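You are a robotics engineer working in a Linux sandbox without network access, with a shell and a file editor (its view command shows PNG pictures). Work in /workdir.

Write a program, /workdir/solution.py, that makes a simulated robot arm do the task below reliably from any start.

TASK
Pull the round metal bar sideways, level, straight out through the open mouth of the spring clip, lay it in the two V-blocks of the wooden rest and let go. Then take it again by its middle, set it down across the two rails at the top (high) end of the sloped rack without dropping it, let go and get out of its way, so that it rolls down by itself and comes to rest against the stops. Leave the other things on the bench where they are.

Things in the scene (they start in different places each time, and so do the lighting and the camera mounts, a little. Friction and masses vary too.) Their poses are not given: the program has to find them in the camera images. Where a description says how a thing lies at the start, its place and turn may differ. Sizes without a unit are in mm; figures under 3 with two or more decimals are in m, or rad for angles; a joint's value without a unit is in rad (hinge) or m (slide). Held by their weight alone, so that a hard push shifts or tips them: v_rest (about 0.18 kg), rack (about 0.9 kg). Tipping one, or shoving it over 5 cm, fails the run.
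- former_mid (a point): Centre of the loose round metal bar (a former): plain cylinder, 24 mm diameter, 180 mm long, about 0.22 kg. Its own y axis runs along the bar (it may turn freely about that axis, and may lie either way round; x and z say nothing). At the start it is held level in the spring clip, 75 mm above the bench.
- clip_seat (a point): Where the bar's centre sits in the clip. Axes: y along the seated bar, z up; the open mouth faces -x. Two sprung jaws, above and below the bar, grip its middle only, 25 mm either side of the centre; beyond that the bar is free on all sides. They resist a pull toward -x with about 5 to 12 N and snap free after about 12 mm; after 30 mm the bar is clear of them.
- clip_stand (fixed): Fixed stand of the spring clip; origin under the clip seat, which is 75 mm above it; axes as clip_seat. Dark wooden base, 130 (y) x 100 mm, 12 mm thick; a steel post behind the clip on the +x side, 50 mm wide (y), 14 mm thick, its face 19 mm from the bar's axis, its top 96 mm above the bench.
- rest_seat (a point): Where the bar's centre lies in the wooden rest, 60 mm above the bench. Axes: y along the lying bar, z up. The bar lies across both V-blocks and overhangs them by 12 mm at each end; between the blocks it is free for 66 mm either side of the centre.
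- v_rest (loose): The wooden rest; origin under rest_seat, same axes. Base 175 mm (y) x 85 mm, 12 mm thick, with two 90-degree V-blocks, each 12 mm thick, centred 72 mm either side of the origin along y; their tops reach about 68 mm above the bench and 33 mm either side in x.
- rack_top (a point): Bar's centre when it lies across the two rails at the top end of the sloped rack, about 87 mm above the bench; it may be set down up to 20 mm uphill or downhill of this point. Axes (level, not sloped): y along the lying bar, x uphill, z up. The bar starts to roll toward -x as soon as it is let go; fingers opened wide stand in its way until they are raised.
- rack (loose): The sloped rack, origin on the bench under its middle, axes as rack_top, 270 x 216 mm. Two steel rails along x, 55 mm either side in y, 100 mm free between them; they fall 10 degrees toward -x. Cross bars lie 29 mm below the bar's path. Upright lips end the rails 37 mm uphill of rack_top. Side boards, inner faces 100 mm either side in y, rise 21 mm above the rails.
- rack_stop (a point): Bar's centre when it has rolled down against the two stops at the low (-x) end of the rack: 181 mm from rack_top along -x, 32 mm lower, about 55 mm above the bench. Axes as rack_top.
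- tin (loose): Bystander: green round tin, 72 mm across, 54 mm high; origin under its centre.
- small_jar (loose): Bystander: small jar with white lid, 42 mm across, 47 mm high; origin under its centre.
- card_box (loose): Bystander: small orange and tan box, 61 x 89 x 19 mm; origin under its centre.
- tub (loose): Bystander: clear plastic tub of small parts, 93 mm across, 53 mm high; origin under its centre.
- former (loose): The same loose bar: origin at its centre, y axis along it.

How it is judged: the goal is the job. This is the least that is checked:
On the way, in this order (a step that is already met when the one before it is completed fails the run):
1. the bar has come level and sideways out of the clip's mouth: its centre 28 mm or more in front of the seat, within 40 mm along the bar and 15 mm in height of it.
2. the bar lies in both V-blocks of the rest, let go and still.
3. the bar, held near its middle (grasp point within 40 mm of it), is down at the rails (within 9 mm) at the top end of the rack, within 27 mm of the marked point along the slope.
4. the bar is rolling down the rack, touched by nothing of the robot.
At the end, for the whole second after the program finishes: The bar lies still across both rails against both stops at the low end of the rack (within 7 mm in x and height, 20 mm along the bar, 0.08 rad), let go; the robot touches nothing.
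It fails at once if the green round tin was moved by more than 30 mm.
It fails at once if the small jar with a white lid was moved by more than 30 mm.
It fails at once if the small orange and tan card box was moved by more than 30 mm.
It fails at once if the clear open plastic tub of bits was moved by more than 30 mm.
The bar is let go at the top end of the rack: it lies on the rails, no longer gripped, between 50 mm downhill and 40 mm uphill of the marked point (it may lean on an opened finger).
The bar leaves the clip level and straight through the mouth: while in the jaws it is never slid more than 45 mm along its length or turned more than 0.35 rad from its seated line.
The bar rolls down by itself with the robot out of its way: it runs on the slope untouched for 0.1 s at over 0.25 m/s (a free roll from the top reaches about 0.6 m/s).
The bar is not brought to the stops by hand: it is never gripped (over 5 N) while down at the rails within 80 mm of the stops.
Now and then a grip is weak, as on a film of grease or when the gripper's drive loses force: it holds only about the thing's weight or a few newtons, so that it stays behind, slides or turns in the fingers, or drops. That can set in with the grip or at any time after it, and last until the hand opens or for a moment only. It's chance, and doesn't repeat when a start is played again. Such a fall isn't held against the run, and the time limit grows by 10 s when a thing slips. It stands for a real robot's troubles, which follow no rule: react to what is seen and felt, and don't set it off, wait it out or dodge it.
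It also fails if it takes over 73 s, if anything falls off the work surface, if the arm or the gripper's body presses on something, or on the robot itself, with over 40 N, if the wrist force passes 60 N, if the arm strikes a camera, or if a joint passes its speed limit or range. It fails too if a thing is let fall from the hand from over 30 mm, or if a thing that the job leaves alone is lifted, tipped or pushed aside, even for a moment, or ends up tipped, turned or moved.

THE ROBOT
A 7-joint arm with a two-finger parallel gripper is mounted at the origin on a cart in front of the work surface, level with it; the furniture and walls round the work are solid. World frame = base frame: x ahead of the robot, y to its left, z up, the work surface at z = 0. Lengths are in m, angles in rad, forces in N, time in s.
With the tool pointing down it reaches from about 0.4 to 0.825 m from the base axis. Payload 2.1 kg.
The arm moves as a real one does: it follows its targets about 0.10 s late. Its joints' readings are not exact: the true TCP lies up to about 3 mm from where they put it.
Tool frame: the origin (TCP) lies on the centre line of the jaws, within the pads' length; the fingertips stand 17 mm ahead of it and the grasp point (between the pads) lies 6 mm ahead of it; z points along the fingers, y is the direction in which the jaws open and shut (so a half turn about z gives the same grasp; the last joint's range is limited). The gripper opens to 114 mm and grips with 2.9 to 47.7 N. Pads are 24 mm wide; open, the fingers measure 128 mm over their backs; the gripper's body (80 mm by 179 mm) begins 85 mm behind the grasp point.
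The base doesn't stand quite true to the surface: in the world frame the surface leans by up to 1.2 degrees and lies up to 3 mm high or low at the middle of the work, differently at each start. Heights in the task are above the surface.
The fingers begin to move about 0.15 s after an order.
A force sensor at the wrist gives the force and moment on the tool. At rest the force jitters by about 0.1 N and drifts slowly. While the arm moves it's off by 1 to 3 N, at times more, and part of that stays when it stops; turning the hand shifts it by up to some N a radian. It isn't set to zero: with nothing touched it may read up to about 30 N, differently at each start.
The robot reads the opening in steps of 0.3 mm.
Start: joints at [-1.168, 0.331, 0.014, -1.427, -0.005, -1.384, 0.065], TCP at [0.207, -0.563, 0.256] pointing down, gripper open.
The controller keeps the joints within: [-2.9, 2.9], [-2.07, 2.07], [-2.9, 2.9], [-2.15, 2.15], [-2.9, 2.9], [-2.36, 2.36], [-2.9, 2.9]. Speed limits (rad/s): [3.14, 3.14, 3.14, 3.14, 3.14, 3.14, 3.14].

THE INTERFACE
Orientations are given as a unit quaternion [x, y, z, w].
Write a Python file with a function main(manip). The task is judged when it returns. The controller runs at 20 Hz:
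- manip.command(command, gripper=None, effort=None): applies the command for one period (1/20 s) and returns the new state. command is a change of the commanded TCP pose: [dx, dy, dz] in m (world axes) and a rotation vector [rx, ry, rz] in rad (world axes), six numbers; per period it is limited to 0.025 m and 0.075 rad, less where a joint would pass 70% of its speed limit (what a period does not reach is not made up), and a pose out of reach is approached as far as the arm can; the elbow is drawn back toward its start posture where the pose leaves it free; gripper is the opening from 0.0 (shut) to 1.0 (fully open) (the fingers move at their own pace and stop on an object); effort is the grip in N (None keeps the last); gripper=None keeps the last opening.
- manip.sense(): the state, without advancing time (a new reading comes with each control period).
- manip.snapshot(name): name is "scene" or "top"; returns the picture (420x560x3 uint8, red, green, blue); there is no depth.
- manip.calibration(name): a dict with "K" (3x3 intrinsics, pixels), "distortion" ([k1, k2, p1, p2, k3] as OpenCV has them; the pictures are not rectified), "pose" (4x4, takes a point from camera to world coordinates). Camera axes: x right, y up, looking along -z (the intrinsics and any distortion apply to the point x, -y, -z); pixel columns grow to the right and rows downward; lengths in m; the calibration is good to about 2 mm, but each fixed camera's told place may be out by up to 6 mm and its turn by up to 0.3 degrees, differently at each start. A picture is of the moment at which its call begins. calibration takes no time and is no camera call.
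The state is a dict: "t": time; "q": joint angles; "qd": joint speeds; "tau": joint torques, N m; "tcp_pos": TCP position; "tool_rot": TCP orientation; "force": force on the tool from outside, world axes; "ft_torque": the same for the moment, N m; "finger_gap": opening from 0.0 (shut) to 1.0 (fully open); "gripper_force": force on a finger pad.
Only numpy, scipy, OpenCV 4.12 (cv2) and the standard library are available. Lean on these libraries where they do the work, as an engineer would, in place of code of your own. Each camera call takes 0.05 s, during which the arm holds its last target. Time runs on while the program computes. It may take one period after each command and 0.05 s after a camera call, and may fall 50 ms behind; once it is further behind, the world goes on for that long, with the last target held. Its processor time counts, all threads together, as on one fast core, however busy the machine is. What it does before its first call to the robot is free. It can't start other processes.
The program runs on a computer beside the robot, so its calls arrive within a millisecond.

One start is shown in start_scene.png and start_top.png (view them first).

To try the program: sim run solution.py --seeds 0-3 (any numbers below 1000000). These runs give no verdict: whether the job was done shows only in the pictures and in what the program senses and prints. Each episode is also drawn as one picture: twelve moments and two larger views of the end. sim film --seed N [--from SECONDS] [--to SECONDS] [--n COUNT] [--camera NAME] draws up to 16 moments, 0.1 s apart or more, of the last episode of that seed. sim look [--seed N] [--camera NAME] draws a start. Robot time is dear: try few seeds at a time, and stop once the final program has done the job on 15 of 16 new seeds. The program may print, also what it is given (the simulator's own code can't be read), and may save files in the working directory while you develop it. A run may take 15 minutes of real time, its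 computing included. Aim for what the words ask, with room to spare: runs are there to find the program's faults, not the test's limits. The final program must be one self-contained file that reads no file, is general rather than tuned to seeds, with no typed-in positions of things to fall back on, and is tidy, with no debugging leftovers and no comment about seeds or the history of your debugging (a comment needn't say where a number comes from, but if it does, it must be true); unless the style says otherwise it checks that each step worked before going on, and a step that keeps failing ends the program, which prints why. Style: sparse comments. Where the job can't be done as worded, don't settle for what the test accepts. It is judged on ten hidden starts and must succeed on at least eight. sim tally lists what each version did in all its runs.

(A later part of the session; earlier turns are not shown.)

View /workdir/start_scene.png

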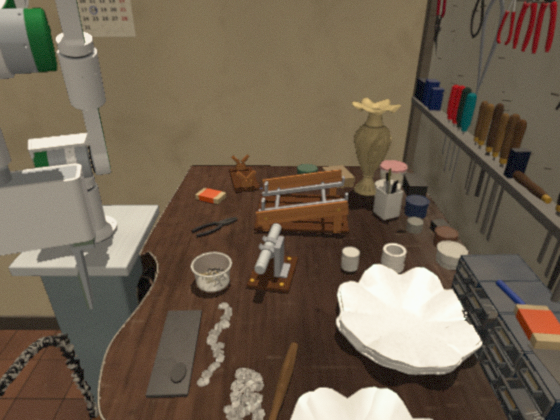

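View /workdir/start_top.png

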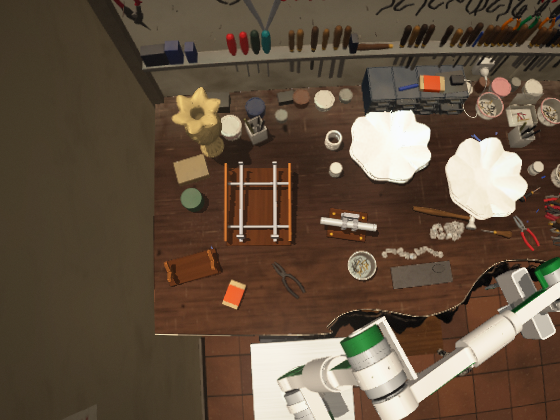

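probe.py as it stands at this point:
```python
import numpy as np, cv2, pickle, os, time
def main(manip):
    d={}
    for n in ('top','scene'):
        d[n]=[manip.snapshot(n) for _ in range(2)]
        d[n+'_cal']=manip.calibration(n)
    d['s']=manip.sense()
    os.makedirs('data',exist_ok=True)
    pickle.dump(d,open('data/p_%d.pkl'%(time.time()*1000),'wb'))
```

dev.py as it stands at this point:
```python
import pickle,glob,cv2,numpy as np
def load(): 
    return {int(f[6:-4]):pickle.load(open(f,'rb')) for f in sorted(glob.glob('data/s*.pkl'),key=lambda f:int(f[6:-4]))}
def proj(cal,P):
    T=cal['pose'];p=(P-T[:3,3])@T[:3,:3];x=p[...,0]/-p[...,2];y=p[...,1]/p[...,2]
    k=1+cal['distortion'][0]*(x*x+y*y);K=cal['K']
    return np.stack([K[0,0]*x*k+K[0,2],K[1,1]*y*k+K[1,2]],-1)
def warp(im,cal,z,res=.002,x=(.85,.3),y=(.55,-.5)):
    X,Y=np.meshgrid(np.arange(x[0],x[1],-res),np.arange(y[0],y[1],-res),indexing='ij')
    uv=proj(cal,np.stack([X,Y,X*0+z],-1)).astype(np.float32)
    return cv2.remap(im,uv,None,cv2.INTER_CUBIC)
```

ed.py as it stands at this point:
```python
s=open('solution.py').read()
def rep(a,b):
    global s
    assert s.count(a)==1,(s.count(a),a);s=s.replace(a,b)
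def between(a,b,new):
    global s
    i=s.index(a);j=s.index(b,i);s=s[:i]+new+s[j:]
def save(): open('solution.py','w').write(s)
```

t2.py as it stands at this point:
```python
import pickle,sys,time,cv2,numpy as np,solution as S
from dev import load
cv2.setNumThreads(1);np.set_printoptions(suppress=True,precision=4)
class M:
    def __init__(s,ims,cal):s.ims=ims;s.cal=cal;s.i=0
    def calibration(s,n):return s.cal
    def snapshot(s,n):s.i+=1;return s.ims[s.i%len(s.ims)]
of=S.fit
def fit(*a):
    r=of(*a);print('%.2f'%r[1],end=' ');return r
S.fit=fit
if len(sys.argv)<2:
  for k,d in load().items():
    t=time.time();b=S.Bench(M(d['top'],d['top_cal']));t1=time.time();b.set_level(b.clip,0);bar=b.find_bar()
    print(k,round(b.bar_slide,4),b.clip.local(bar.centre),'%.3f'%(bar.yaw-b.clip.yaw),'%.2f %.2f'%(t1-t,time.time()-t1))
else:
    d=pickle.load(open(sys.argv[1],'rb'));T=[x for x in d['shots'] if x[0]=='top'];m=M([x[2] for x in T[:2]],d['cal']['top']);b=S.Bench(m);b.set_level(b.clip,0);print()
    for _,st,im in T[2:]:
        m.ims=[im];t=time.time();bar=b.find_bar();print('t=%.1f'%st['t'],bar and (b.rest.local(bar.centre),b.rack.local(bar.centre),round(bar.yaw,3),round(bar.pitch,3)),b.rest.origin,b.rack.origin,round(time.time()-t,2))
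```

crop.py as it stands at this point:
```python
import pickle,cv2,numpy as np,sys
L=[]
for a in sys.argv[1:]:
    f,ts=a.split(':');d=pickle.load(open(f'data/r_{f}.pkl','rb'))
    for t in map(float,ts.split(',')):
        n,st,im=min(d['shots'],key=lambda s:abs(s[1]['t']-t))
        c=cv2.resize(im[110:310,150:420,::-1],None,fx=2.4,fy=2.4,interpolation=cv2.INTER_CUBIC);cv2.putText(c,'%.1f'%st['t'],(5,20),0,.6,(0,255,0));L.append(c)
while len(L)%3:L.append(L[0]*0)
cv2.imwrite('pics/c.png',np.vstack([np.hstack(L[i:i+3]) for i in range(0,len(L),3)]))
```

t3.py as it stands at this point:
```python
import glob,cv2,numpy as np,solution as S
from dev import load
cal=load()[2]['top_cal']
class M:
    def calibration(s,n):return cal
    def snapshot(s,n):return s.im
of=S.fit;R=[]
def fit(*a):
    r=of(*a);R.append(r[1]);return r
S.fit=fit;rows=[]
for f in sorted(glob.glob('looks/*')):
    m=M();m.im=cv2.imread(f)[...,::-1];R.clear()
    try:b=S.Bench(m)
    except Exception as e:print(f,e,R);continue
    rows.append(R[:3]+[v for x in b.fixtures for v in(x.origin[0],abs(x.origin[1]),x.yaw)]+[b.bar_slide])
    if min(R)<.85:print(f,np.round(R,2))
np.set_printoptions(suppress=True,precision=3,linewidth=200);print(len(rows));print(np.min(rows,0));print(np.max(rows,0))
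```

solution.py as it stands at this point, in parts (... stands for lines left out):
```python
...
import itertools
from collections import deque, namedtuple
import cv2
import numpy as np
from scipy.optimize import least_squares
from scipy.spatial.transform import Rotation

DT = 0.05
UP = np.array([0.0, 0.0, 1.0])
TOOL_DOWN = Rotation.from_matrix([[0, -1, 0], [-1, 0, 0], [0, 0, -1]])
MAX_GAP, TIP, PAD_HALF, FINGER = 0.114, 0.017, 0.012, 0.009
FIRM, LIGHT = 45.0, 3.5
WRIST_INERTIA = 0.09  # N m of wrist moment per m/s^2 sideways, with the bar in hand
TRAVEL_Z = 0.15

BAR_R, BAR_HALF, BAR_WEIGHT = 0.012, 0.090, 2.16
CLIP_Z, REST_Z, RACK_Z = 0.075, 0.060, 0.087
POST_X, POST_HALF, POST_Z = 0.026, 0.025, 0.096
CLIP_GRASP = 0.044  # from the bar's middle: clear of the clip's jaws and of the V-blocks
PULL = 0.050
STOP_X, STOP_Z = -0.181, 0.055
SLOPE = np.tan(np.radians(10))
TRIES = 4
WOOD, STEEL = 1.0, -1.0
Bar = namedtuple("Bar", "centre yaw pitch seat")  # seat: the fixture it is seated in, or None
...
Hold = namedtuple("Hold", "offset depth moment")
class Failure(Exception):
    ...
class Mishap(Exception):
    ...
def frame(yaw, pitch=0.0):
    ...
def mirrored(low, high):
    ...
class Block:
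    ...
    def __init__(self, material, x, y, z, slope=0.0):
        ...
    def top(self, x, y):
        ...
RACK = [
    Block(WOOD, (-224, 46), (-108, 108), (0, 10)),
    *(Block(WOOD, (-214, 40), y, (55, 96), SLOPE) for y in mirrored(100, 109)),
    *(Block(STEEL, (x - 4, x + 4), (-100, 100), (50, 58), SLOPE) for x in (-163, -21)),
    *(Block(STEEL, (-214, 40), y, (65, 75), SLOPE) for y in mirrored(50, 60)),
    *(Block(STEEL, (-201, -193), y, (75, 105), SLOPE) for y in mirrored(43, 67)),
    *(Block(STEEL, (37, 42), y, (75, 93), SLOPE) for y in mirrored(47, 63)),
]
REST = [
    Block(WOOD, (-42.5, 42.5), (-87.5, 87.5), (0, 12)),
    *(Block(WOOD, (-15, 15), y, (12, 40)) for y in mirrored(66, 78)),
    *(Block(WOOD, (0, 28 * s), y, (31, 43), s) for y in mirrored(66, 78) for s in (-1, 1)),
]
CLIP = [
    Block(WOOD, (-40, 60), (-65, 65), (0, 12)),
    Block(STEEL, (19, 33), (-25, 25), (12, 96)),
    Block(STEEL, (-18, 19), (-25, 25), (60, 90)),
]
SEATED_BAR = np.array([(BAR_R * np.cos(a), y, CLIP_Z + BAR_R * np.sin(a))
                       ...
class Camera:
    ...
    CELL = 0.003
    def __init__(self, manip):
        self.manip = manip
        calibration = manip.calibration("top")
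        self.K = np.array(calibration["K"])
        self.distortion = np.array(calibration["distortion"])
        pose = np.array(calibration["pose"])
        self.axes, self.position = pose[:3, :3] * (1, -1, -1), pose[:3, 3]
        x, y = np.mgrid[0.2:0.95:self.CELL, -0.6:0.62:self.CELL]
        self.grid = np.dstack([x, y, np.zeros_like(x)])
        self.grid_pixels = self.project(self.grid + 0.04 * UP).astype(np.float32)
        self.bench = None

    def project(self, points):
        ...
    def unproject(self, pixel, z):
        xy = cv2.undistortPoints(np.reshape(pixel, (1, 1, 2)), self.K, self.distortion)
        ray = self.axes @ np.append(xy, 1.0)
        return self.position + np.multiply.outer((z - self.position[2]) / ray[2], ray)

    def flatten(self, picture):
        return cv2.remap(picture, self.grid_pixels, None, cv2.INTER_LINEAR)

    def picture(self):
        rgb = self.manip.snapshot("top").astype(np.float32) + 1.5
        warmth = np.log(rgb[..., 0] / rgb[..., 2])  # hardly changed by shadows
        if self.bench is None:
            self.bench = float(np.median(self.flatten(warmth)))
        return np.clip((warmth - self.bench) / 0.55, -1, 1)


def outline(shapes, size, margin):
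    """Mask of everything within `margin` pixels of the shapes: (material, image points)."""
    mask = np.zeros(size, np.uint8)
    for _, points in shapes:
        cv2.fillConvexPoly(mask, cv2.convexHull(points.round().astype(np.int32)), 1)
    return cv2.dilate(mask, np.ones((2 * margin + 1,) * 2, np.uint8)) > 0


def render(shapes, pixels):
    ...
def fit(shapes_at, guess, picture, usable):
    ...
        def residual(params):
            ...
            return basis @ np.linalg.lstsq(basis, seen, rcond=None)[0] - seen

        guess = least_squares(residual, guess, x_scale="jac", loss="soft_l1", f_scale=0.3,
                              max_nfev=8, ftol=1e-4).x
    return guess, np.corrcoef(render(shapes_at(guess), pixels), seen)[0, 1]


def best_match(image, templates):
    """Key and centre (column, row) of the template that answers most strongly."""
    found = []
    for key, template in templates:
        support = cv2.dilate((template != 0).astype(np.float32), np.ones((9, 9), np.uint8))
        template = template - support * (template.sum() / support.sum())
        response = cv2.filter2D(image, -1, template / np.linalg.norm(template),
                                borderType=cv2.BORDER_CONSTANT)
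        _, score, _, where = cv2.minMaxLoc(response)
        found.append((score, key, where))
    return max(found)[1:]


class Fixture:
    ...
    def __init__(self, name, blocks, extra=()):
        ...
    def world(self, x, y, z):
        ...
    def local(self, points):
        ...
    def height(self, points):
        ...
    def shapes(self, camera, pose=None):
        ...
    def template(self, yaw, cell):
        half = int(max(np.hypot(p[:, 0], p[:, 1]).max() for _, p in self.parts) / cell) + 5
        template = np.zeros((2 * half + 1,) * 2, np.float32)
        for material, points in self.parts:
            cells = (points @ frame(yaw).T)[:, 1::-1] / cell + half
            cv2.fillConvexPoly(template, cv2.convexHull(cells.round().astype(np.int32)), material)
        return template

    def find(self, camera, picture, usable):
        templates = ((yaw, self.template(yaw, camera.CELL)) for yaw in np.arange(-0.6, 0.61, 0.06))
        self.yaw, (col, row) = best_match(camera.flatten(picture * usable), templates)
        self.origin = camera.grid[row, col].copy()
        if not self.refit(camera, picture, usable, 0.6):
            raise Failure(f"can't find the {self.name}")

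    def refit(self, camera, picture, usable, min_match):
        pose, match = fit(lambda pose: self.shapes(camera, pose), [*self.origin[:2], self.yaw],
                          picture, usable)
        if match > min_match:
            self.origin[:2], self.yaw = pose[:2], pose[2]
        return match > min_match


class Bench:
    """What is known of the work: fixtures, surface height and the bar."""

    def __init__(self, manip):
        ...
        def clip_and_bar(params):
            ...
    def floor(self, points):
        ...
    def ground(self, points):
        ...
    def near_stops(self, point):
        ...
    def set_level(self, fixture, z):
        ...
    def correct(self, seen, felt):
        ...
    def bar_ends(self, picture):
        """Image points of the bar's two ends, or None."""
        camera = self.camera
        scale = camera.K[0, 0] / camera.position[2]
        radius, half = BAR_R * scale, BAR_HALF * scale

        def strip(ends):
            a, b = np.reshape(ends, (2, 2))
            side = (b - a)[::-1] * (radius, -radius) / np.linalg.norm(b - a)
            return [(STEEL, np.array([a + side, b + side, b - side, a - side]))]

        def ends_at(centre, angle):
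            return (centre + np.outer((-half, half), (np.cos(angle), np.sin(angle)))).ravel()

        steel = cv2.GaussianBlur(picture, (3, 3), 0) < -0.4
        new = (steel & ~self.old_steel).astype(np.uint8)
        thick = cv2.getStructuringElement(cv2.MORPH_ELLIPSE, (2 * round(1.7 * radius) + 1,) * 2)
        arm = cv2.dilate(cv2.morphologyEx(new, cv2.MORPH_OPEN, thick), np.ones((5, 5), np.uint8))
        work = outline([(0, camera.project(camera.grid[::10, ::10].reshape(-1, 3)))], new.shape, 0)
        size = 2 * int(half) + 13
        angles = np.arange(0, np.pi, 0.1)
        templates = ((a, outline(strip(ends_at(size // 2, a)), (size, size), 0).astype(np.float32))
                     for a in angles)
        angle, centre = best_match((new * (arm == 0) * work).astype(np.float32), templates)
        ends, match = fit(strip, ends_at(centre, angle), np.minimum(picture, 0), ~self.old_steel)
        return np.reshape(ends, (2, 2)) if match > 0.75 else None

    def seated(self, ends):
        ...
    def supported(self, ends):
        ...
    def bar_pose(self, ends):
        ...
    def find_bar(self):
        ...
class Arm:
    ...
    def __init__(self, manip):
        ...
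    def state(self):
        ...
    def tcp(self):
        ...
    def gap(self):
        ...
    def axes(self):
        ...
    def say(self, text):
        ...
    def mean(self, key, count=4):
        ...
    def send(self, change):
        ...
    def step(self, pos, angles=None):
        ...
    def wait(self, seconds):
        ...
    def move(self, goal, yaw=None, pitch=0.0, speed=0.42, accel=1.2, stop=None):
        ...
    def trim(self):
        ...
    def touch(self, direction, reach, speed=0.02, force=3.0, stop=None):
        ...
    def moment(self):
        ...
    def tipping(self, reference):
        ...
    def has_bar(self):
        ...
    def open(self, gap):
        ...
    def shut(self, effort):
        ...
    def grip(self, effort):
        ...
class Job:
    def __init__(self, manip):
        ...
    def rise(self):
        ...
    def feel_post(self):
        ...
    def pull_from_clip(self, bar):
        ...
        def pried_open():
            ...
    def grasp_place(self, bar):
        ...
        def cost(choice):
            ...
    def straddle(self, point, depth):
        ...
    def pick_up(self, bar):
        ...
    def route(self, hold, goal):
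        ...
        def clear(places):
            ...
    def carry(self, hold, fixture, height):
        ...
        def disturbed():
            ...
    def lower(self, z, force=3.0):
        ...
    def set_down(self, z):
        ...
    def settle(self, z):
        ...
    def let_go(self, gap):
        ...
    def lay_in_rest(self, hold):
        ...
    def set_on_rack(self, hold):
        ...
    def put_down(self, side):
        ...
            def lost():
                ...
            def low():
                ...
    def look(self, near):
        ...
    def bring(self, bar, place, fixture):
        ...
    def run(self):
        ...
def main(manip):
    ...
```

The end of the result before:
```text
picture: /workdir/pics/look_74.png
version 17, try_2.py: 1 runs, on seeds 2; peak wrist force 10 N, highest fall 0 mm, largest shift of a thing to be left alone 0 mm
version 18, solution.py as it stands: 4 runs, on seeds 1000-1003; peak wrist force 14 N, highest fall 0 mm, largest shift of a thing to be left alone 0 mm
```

```bash
cd /workdir; mv pics/look_74.png looks/top_1001.png; sim run probe.py --seeds 1001 >/dev/null; mv data/p_* data/s1001.pkl; python3 - <<'E'
import cv2,numpy as np,solution as S
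from dev import load
d=load()[1001]
class M:
    def calibration(s,n):return d['top_cal']
    def snapshot(s,n):return d['top'][0]
of=S.fit
def fit(*a):
    r=of(*a);print(r);return r
S.fit=fit
b=S.Bench(M());p=b.camera.picture()
cv2.imwrite('pics/c.png',cv2.resize(np.hstack([d['top'][0][...,::-1],np.repeat(((p+1)*127).astype(np.uint8)[...,None],3,2)]),None,fx=1.6,fy=1.6))
E
```

View /workdir/pics/c.png

```text
(array([ 0.70449315, -0.00780044, -0.13611316]), np.float64(0.9310228029653199))
(array([ 0.57485713, -0.2886099 ,  0.17129779]), np.float64(0.8494023558206087))
(array([ 0.25916529, -0.33823629, -0.2526088 ]), np.float64(0.6267752608652573))
(array([ 0.57461943, -0.28750309,  0.16979864, -0.00621195]), np.float64(0.856782240618718))
```

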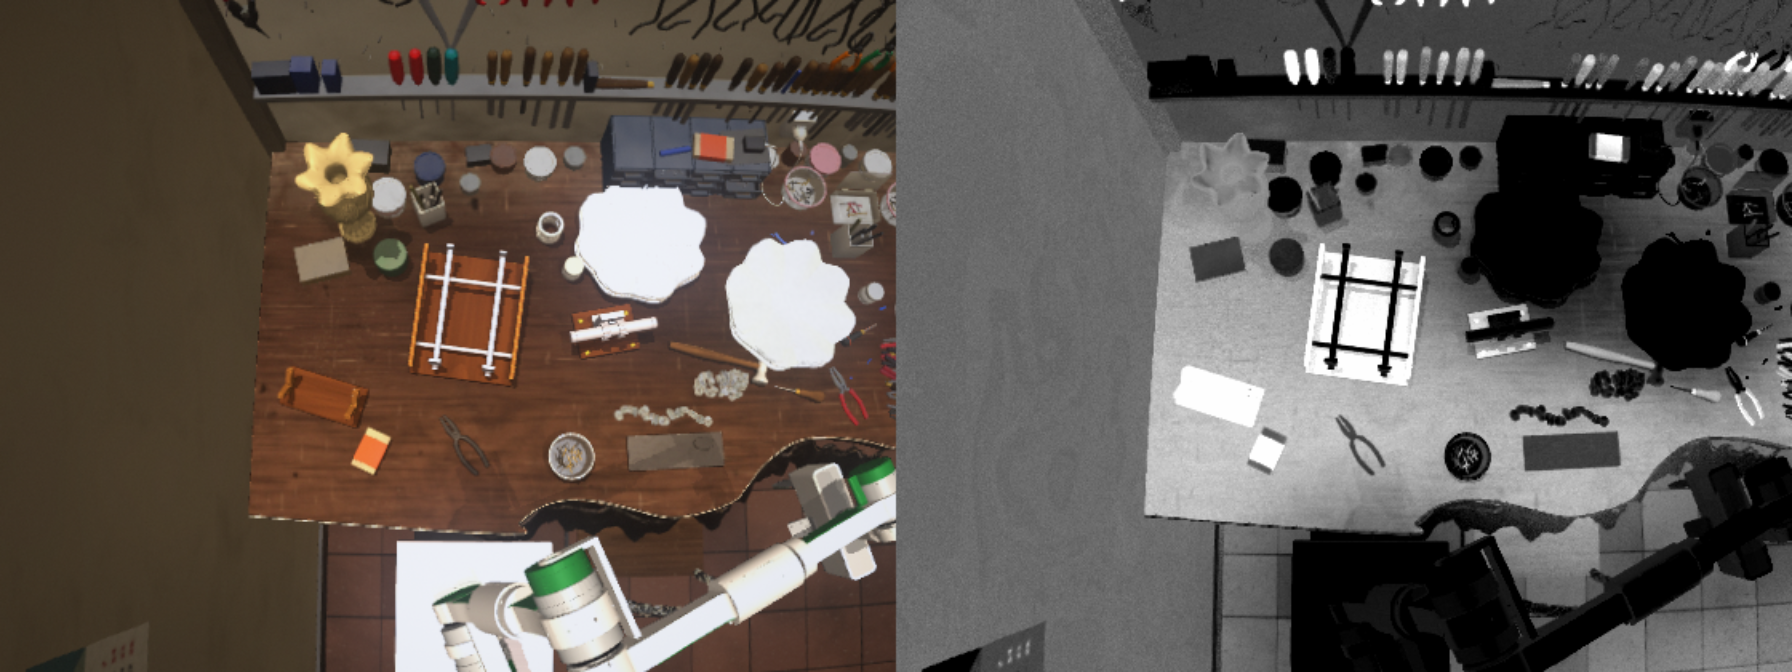

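```bash
cd /workdir; python3 - <<'E'
from ed import *
between("    def picture(self):","def outline(",'''    def learn_colours(self, warmth, rgb):
        """Steel's warmth, and the bench's, which glare changes from place to place."""
        blue = rgb[..., 2]
        bright = blue > np.percentile(blue[self.work], 85)
        self.steel = np.median(warmth[self.work & bright])
        small, dull = warmth[::4, ::4], (self.work & ~bright)[::4, ::4]
        bench = np.median(small[dull])
        for sigma in 16, 11, 8, 6, 5:
            weight = dull * np.exp(-((small - bench) / 0.22) ** 2) + 1e-6
            bench = (cv2.GaussianBlur(small * weight, (0, 0), sigma)
                     / cv2.GaussianBlur(weight, (0, 0), sigma))
        self.bench = cv2.resize(bench, warmth.shape[::-1])

    def picture(self):
        rgb = self.manip.snapshot("top").astype(np.float32) + 1.5
        warmth = np.log(rgb[..., 0] / rgb[..., 2])  # hardly changed by shadows
        if self.bench is None:
            corners = self.project(self.grid[::10, ::10].reshape(-1, 3))
            self.work = outline([(0, corners)], warmth.shape, 0)
            self.learn_colours(warmth, rgb)
        contrast = np.clip(0.85 * (self.bench - self.steel), 0.25, 0.55)
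        return np.clip((warmth - self.bench) / contrast, -1, 1)


''')
rep("        self.bench = None\n","        self.work = self.bench = self.steel = None\n")
rep('''        work = outline([(0, camera.project(camera.grid[::10, ::10].reshape(-1, 3)))], new.shape, 0)
''','')
rep("angle, centre = best_match((new * (arm == 0) * work).astype(np.float32), templates)","angle, centre = best_match(np.float32(new * (arm == 0)), templates, camera.work)")
rep("def best_match(image, templates):","def best_match(image, templates, allowed):")
rep("cv2.minMaxLoc(response)","cv2.minMaxLoc(response, allowed.astype(np.uint8))")
between("    def find(self, camera","    def refit(",'''    def find(self, camera, picture, usable):
        templates = [(yaw, self.template(yaw, camera.CELL)) for yaw in np.arange(-0.6, 0.61, 0.06)]
        flat = camera.flatten(picture * usable)
        distance = np.linalg.norm(camera.grid, axis=2)
        allowed = (REACH[0] < distance) & (distance < REACH[1])
        for _ in range(2 * TRIES):
            self.yaw, (col, row) = best_match(flat, templates, allowed)
            self.origin = camera.grid[row, col].copy()
            if self.refit(camera, picture, usable, 0.75):
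                return
            allowed &= np.linalg.norm(camera.grid - self.origin, axis=2) > 0.04
        raise Failure(f"can't find the {self.name}")

''')
rep("TRAVEL_Z = 0.15\n","TRAVEL_Z, REACH = 0.15, (0.38, 0.85)\n")
save()
E
for s in $(seq 150 299); do f=$(sim look --seed $s --camera top | awk '{print $2}'); mv $f looks/top_$s.png; done
cat >> t3.py <<'E'
E
sed -i 's/if min(R)<.85:print(f,np.round(R,2))/if min(R)<.87 or len(R)>4:print(f,np.round(R,2),b.rest.origin.round(2));p=b.camera.picture();W.append(np.hstack([m.im[100:340,130:430,::-1],np.repeat(((p+1)*127).astype(np.uint8)[100:340,130:430,None],3,2)]))/; s/rows=\[\]/rows=[];W=[]/' t3.py
echo "W=W[:12];W+=[W[0]*0]*(-len(W)%3);cv2.imwrite('pics/c.png',np.vstack([np.hstack(W[i:i+3]) for i in range(0,len(W),3)]))" >> t3.py
export OMP_NUM_THREADS=1; python3 t3.py; python3 t2.py
```

View /workdir/pics/c.png

```text
looks/top_1001.png [0.93 0.85 0.97 0.85] [0.45 0.33 0.  ]
looks/top_144.png [0.94 0.93 0.87 0.94] [ 0.58 -0.27  0.  ]
looks/top_171.png [0.9  0.84 0.95 0.85] [0.62 0.21 0.  ]
looks/top_173.png can't find the rest [np.float64(0.8959728675650912), np.float64(0.9197068237525586), np.float64(0.7235903286309735), np.float64(0.6843904195295872), np.float64(0.5387493089279912), np.float64(0.7068301982477575), np.float64(0.6516685294690309), np.float64(0.5392863113323126), np.float64(0.2811271829208528), np.float64(0.36725101909053287)]
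looks/top_193.png [0.89 0.91 0.8  0.91] [ 0.55 -0.28  0.  ]
looks/top_197.png [0.91 0.93 0.86 0.93] [ 0.52 -0.26  0.  ]
looks/top_199.png [0.86 0.93 0.93 0.93] [0.48 0.36 0.  ]
looks/top_20.png [0.89 0.94 0.83 0.95] [ 0.51 -0.27  0.  ]
looks/top_212.png [0.91 0.93 0.85 0.93] [ 0.56 -0.26  0.  ]
looks/top_217.png [0.95 0.87 0.97 0.87] [0.47 0.27 0.  ]
looks/top_257.png [0.94 0.87 0.96 0.88] [ 0.53 -0.27  0.  ]
looks/top_287.png can't find the rest [np.float64(0.9497438261499255), np.float64(0.9478849656253747), np.float64(0.6040959731150892), np.float64(0.5793428830336452), np.float64(0.3890258428237623), np.float64(0.7083890518337065), np.float64(0.29472579539629107), np.float64(0.5802842595082178), np.float64(0.6466009713316914), np.float64(0.5736919298119791)]
looks/top_296.png [0.95 0.92 0.87 0.92] [ 0.54 -0.29  0.  ]
219
[ 0.861  0.84   0.799  0.596  0.    -0.255  0.343  0.149 -0.397  0.368  0.165 -0.356 -0.008]
[0.96  0.959 0.985 0.732 0.13  0.221 0.627 0.374 0.286 0.645 0.384 0.361 0.007]
0.95 0.94 0.95 0.94 0.91 0.91 0.95 0.95 0 -0.0022 [ 0.0001 -0.0016  0.075 ] -0.000 0.61 0.84
0.95 0.96 0.95 0.96 0.90 0.90 0.95 0.95 1 0.0013 [-0.0004  0.0009  0.075 ] -0.002 0.59 0.84
0.95 0.94 0.96 0.95 0.90 0.90 0.94 0.96 2 -0.003 [-0.0005 -0.0035  0.075 ] -0.006 1.07 1.26
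0.95 0.94 0.98 0.95 0.91 0.91 0.95 0.98 4 0.0063 [-0.0002  0.0058  0.075 ] 0.002 0.57 0.87
0.96 0.94 0.98 0.94 0.91 0.91 0.96 0.98 9 0.0068 [-0.      0.0077  0.075 ] 0.004 0.58 0.80
0.94 0.94 0.97 0.95 0.91 0.91 0.94 0.97 10 0.0037 [0.0001 0.0028 0.075 ] -0.002 0.55 0.76
0.95 0.91 0.95 0.92 0.89 0.89 0.94 0.95 11 -0.0051 [-0.0005 -0.0055  0.075 ] 0.000 0.60 0.82
0.96 0.94 0.92 0.94 0.90 0.90 0.96 0.91 13 0.0038 [-0.0002  0.0048  0.075 ] 0.006 0.61 0.97
0.95 0.94 0.97 0.94 0.91 0.91 0.95 0.96 14 -0.0002 [-0.0004  0.0005  0.075 ] 0.003 0.86 0.92
0.89 0.94 0.83 0.94 0.90 0.90 0.89 0.83 20 -0.005 [-0.0005 -0.0046  0.075 ] 0.000 0.57 0.79
0.93 0.85 0.96 0.86 0.87 0.87 0.93 0.96 1001 -0.0049 [ 0.0004 -0.0052  0.075 ] -0.003 0.57 0.78
```

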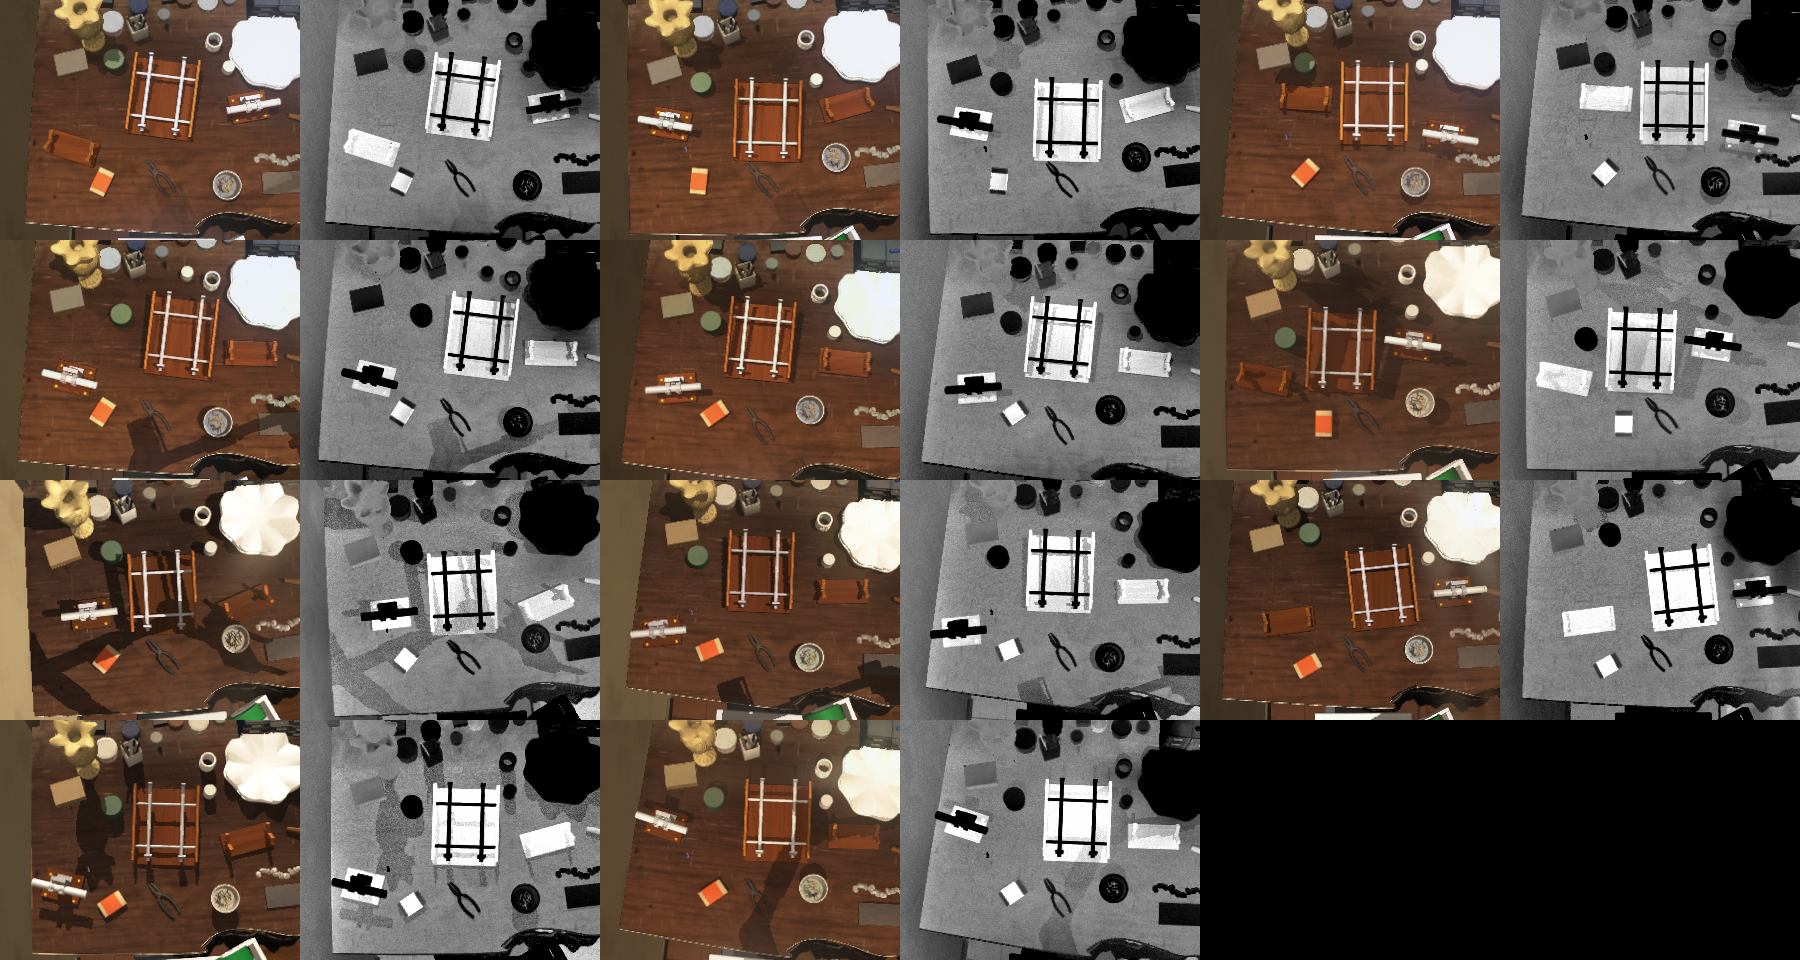

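```bash
cd /workdir; cat > t4.py <<'E'
import sys,cv2,numpy as np,solution as S
from dev import load
cal=load()[2]['top_cal']
class M:
    def calibration(s,n):return cal
    def snapshot(s,n):return s.im
W=[]
for k in sys.argv[1:]:
    m=M();m.im=cv2.imread(f'looks/top_{k}.png')[...,::-1];c=S.Camera(m);p=c.picture();print(c.steel,c.bench[200,200],c.bench[200,380])
    g=lambda a:np.repeat(np.clip(a,0,255).astype(np.uint8)[100:340,130:430,None],3,2)
    W.append(np.hstack([m.im[100:340,130:430,::-1],g((p+1)*127),g(c.bench*200)]))
cv2.imwrite('pics/c.png',cv2.resize(np.vstack(W),None,fx=2,fy=2))
E
python3 t4.py 173 287 1001
```

View /workdir/pics/c.png

```text
0.10700619 0.78237104 0.6515563
0.0932047 0.73865944 0.67187184
-0.018519059 0.8050604 0.6238071
```

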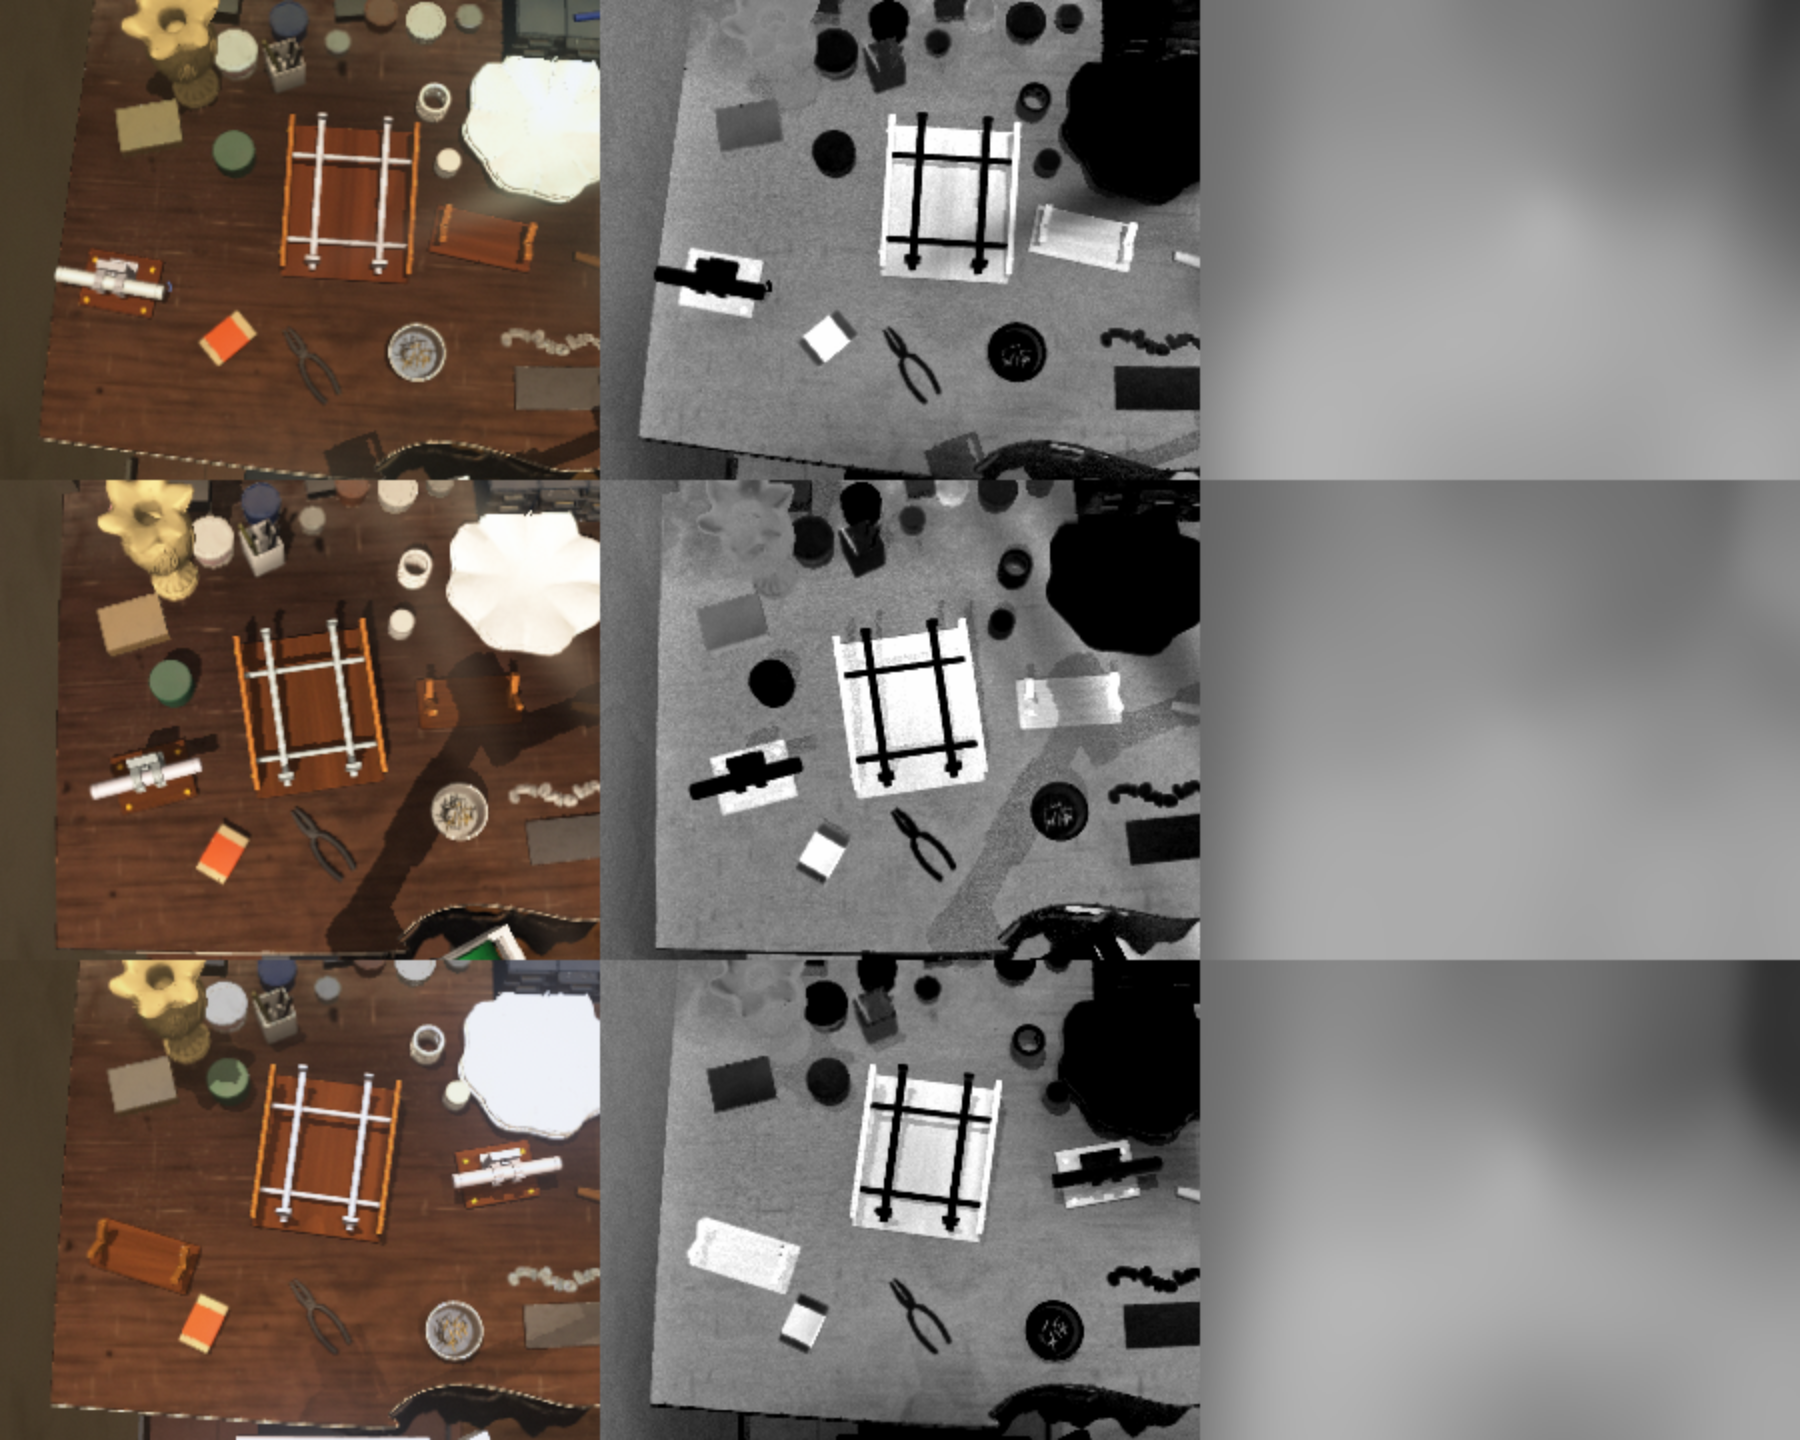

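```bash
cd /workdir; python3 - <<'E'
from ed import *
between("def fit(","def best_match(",'''def high_pass(pixels):
    """A filter for values at the given pixels that takes out slow changes such as glare."""
    cols, rows = (pixels - pixels.min(0)).T

    def blur(values):
        patch = np.zeros((rows.max() + 1, cols.max() + 1))
        patch[rows, cols] = values
        return cv2.GaussianBlur(patch, (17, 17), 4, borderType=cv2.BORDER_CONSTANT)[rows, cols]

    weight = blur(1.0)
    return lambda values: values - blur(values) / weight


def fit(shapes_at, guess, picture, usable):
    """Fit drawn shapes to the picture. Returns their parameters and the match, up to 1."""
    for margin in (5, 3):
        near = outline(shapes_at(guess), picture.shape, margin)
        rows, cols = np.nonzero(near & usable)
        if len(rows) < 0.4 * near.sum() + 1:
            return guess, 0.0
        pixels = np.c_[cols, rows]
        detail = high_pass(pixels)
        seen = detail(picture[rows, cols])

        def residual(params):
            drawn = render(shapes_at(params), pixels)
            basis = np.c_[detail(np.maximum(drawn, 0)), detail(np.minimum(drawn, 0))]
            return basis @ np.linalg.lstsq(basis, seen, rcond=None)[0] - seen

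        guess = least_squares(residual, guess, x_scale="jac", loss="soft_l1", f_scale=0.3,
                              max_nfev=8, ftol=1e-4).x
    return guess, np.corrcoef(detail(render(shapes_at(guess), pixels)), seen)[0, 1]


''')
save()
E
cat > t5.py <<'E'
import glob,sys,cv2,numpy as np,solution as S
from multiprocessing import Pool
from dev import load
cal=load()[2]['top_cal'];cv2.setNumThreads(1)
class M:
    def calibration(s,n):return cal
    def snapshot(s,n):return s.im
def one(f):
    m=M();m.im=cv2.imread(f)[...,::-1];c=S.Camera(m);p=c.picture();u=np.ones(p.shape,bool);out=[]
    for x in(S.Fixture('rack',S.RACK),S.Fixture('clip',S.CLIP,[(S.STEEL,S.SEATED_BAR)]),S.Fixture('rest',S.REST)):
        T=[(y,x.template(y,c.CELL)) for y in np.arange(-.6,.61,.06)];fl=c.flatten(p*u);d=np.linalg.norm(c.grid,axis=2);al=(d>.38)&(d<.85);R=[]
        for k in range(4 if x.name=='rest' else 2):
            y,(col,row)=S.best_match(fl,T,al);o=c.grid[row,col];q,mt=S.fit(lambda q:x.shapes(c,q),[*o[:2],y],p,u);R.append((mt,k,q));al&=np.linalg.norm(c.grid-o,axis=2)>.04
        R.sort(key=lambda r:-r[0]);x.origin[:2],x.yaw=R[0][2][:2],R[0][2][2];u&=~S.outline(x.shapes(c),p.shape,1)
        out+=[R[0][0],R[0][1],max([r[0] for r in R[1:] if np.linalg.norm(r[2][:2]-R[0][2][:2])>.01]+[0])]
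    return out
F=sorted(glob.glob('looks/*'));A=np.array(Pool(4).map(one,F));np.set_printoptions(suppress=True,precision=2,linewidth=200)
print(np.percentile(A,[0,2,50,98,100],axis=0))
for i in np.argsort(A[:,6])[:6]:print(F[i],A[i])
E
export OMP_NUM_THREADS=1; python3 t5.py; python3 t2.py; for f in 19450290 19104949 19555649 19203140; do python3 t2.py data/r_$f.pkl | sed 's/np.float64//g; s/array//g' | awk 'NR%2==0'; done
```

```text
[[0.85 0.   0.4  0.72 0.   0.   0.69 0.   0.46]
 [0.87 0.   0.42 0.77 0.   0.   0.77 0.   0.55]
 [0.92 0.   0.48 0.86 0.   0.36 0.92 0.   0.62]
 [0.93 0.   0.51 0.89 0.   0.62 0.96 0.   0.75]
 [0.94 0.   0.54 0.9  1.   0.66 0.96 0.   0.81]]
looks/top_173.png [0.88 0.   0.46 0.84 0.   0.56 0.69 0.   0.57]
looks/top_212.png [0.88 0.   0.46 0.85 0.   0.49 0.75 0.   0.61]
looks/top_20.png [0.89 0.   0.5  0.85 0.   0.   0.75 0.   0.57]
looks/top_197.png [0.89 0.   0.44 0.87 0.   0.46 0.76 0.   0.49]
looks/top_193.png [0.87 0.   0.47 0.82 0.   0.   0.76 0.   0.62]
looks/top_287.png [0.92 0.   0.45 0.88 0.   0.55 0.78 0.   0.58]
0.92 0.87 0.87 0.87 0.85 0.86 0.92 0.87 0 -0.0025 [ 0.0001 -0.0017  0.075 ] -0.001 0.62 0.88
0.92 0.89 0.88 0.89 0.85 0.85 0.92 0.87 1 0.0013 [-0.0007  0.0009  0.075 ] -0.002 0.69 1.31
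0.92 0.87 0.92 0.87 0.85 0.85 0.92 0.91 2 -0.0026 [-0.0006 -0.0031  0.075 ] -0.005 1.05 1.18
0.92 0.86 0.95 0.88 0.86 0.87 0.92 0.94 4 0.0063 [-0.0003  0.0058  0.075 ] 0.002 1.00 1.41
0.93 0.85 0.93 0.87 0.86 0.86 0.93 0.93 9 0.0069 [-0.0001  0.0078  0.075 ] 0.003 0.98 1.11
0.91 0.86 0.92 0.87 0.88 0.88 0.91 0.91 10 0.0029 [0.     0.0025 0.075 ] -0.000 0.69 1.17
0.92 0.84 0.88 0.86 0.87 0.87 0.92 0.88 11 -0.005 [-0.0006 -0.0054  0.075 ] 0.001 1.06 1.22
0.94 0.87 0.85 0.88 0.86 0.87 0.93 0.85 13 0.0048 [-0.0003  0.0051  0.075 ] 0.003 0.67 0.91
0.92 0.86 0.91 0.86 0.87 0.87 0.92 0.90 14 0.0 [-0.0003  0.0006  0.075 ] 0.002 0.63 0.89
0.90 0.86 0.76 0.87 0.86 0.86 0.89 0.76 20 -0.0046 [-0.0007 -0.0043  0.075 ] -0.000 0.68 0.86
0.90 0.74 0.42 0.19 -0.07 0.11 0.26 0.43 0.25 0.95 0.95 0.88 0.89 t=20.5 (([-0.    , -0.0019,  0.06  ]), ([-0.1592,  0.2512,  0.06  ]), (0.189), (0.0)) [0.5351 0.242  0.    ] [ 0.6988 -0.0085  0.    ] 0.83
0.96 0.96 0.91 0.90 t=30.7 (([-0.064 , -0.2466,  0.055 ]), ([-0.1822,  0.0001,  0.055 ]), (0.02), (0.0)) [0.5353 0.2424 0.    ] [ 0.6994 -0.0084  0.    ] 0.9
0.69 t=44.4 None [0.5353 0.2423 0.    ] [ 0.6994 -0.0085  0.    ] 0.58
0.93 0.93 0.93 0.92 t=20.5 (([-0.0347,  0.2892,  0.0435]), ([-0.1916, -0.0232,  0.0435]), (0.472), (-0.35)) [ 0.5631 -0.2778  0.    ] [ 0.6509 -0.0117  0.    ] 1.18
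0.94 0.94 0.93 0.93 t=35.6 (([ 0.0003, -0.0036,  0.06  ]), ([-0.0461, -0.2796,  0.06  ]), (0.249), (0.0)) [ 0.5633 -0.2781  0.    ] [ 0.6509 -0.0116  0.    ] 1.18
0.88 0.88 0.93 0.92 t=49.8 (([-0.0226,  0.3092,  0.055 ]), ([-0.1821,  0.0022,  0.055 ]), (-0.148), (-0.0)) [ 0.5636 -0.2774  0.    ] [ 0.6484 -0.0113  0.    ] 1.08
0.95 0.95 0.92 0.00 t=18.4 (([ 0.0235, -0.4097,  0.012 ]), ([-0.2629, -0.1261,  0.012 ]), (-0.236), (-0.0)) [0.4958 0.231  0.    ] [ 0.6832 -0.0307  0.    ] 1.11
0.94 0.94 0.92 0.87 t=33.5 (([-0.0005, -0.0011,  0.06  ]), ([-0.1731,  0.2734,  0.06  ]), (-0.208), (-0.0)) [0.4933 0.2318 0.    ] [ 0.683  -0.0308  0.    ] 1.19
0.91 0.91 0.93 0.88 t=47.7 (([ 0.0653, -0.2636,  0.055 ]), ([-0.1828,  0.0036,  0.055 ]), (0.069), (0.0)) [0.4903 0.2318 0.    ] [ 0.6812 -0.0307  0.    ] 1.29
0.95 0.95 0.88 0.90 t=20.6 (([ 0.0001, -0.0022,  0.06  ]), ([-0.1592,  0.2512,  0.06  ]), (0.192), (0.0)) [0.5352 0.2422 0.    ] [ 0.6989 -0.0085  0.    ] 0.95
0.81 0.81 0.91 0.91 t=30.5 (([ 0.0173, -0.2877,  0.081 ]), ([-0.0941, -0.0255,  0.081 ]), (0.339), (-0.176)) [0.5357 0.2424 0.    ] [ 0.6993 -0.0102  0.    ] 0.83
0.82 0.82 0.91 0.91 t=38.7 (([ 0.0051, -0.2973,  0.0615]), ([-0.1044, -0.0369,  0.0615]), (0.408), (-0.454)) [0.5356 0.2423 0.    ] [ 0.6994 -0.0101  0.    ] 0.95
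0.81 0.81 0.91 0.91 t=46.8 (([ 0.0091, -0.2991,  0.0615]), ([-0.1057, -0.038 ,  0.0615]), (0.425), (-0.456)) [0.5357 0.2424 0.    ] [ 0.7035 -0.0085  0.    ] 1.01
0.78 0.78 0.89 0.91 t=55.2 (([ 0.0116, -0.2997,  0.0615]), ([-0.1071, -0.0377,  0.0615]), (0.44), (-0.459)) [0.5357 0.2423 0.    ] [ 0.707  -0.0071  0.    ] 0.84
Traceback (most recent call last):
  File "/workdir/t2.py", line 14, in <module>
    t=time.time();b=S.Bench(M(d['top'],d['top_cal']));t1=time.time();b.set_level(b.clip,0);bar=b.find_bar()
                    ~~~~~~~^^^^^^^^^^^^^^^^^^^^^^^^^^
  File "/workdir/solution.py", line 271, in __init__
    fixture.find(camera, picture, usable)
    ~~~~~~~~~~~~^^^^^^^^^^^^^^^^^^^^^^^^^
  File "/workdir/solution.py", line 250, in find
    raise Failure(f"can't find the {self.name}")
solution.Failure: can't find the clip with the bar
```

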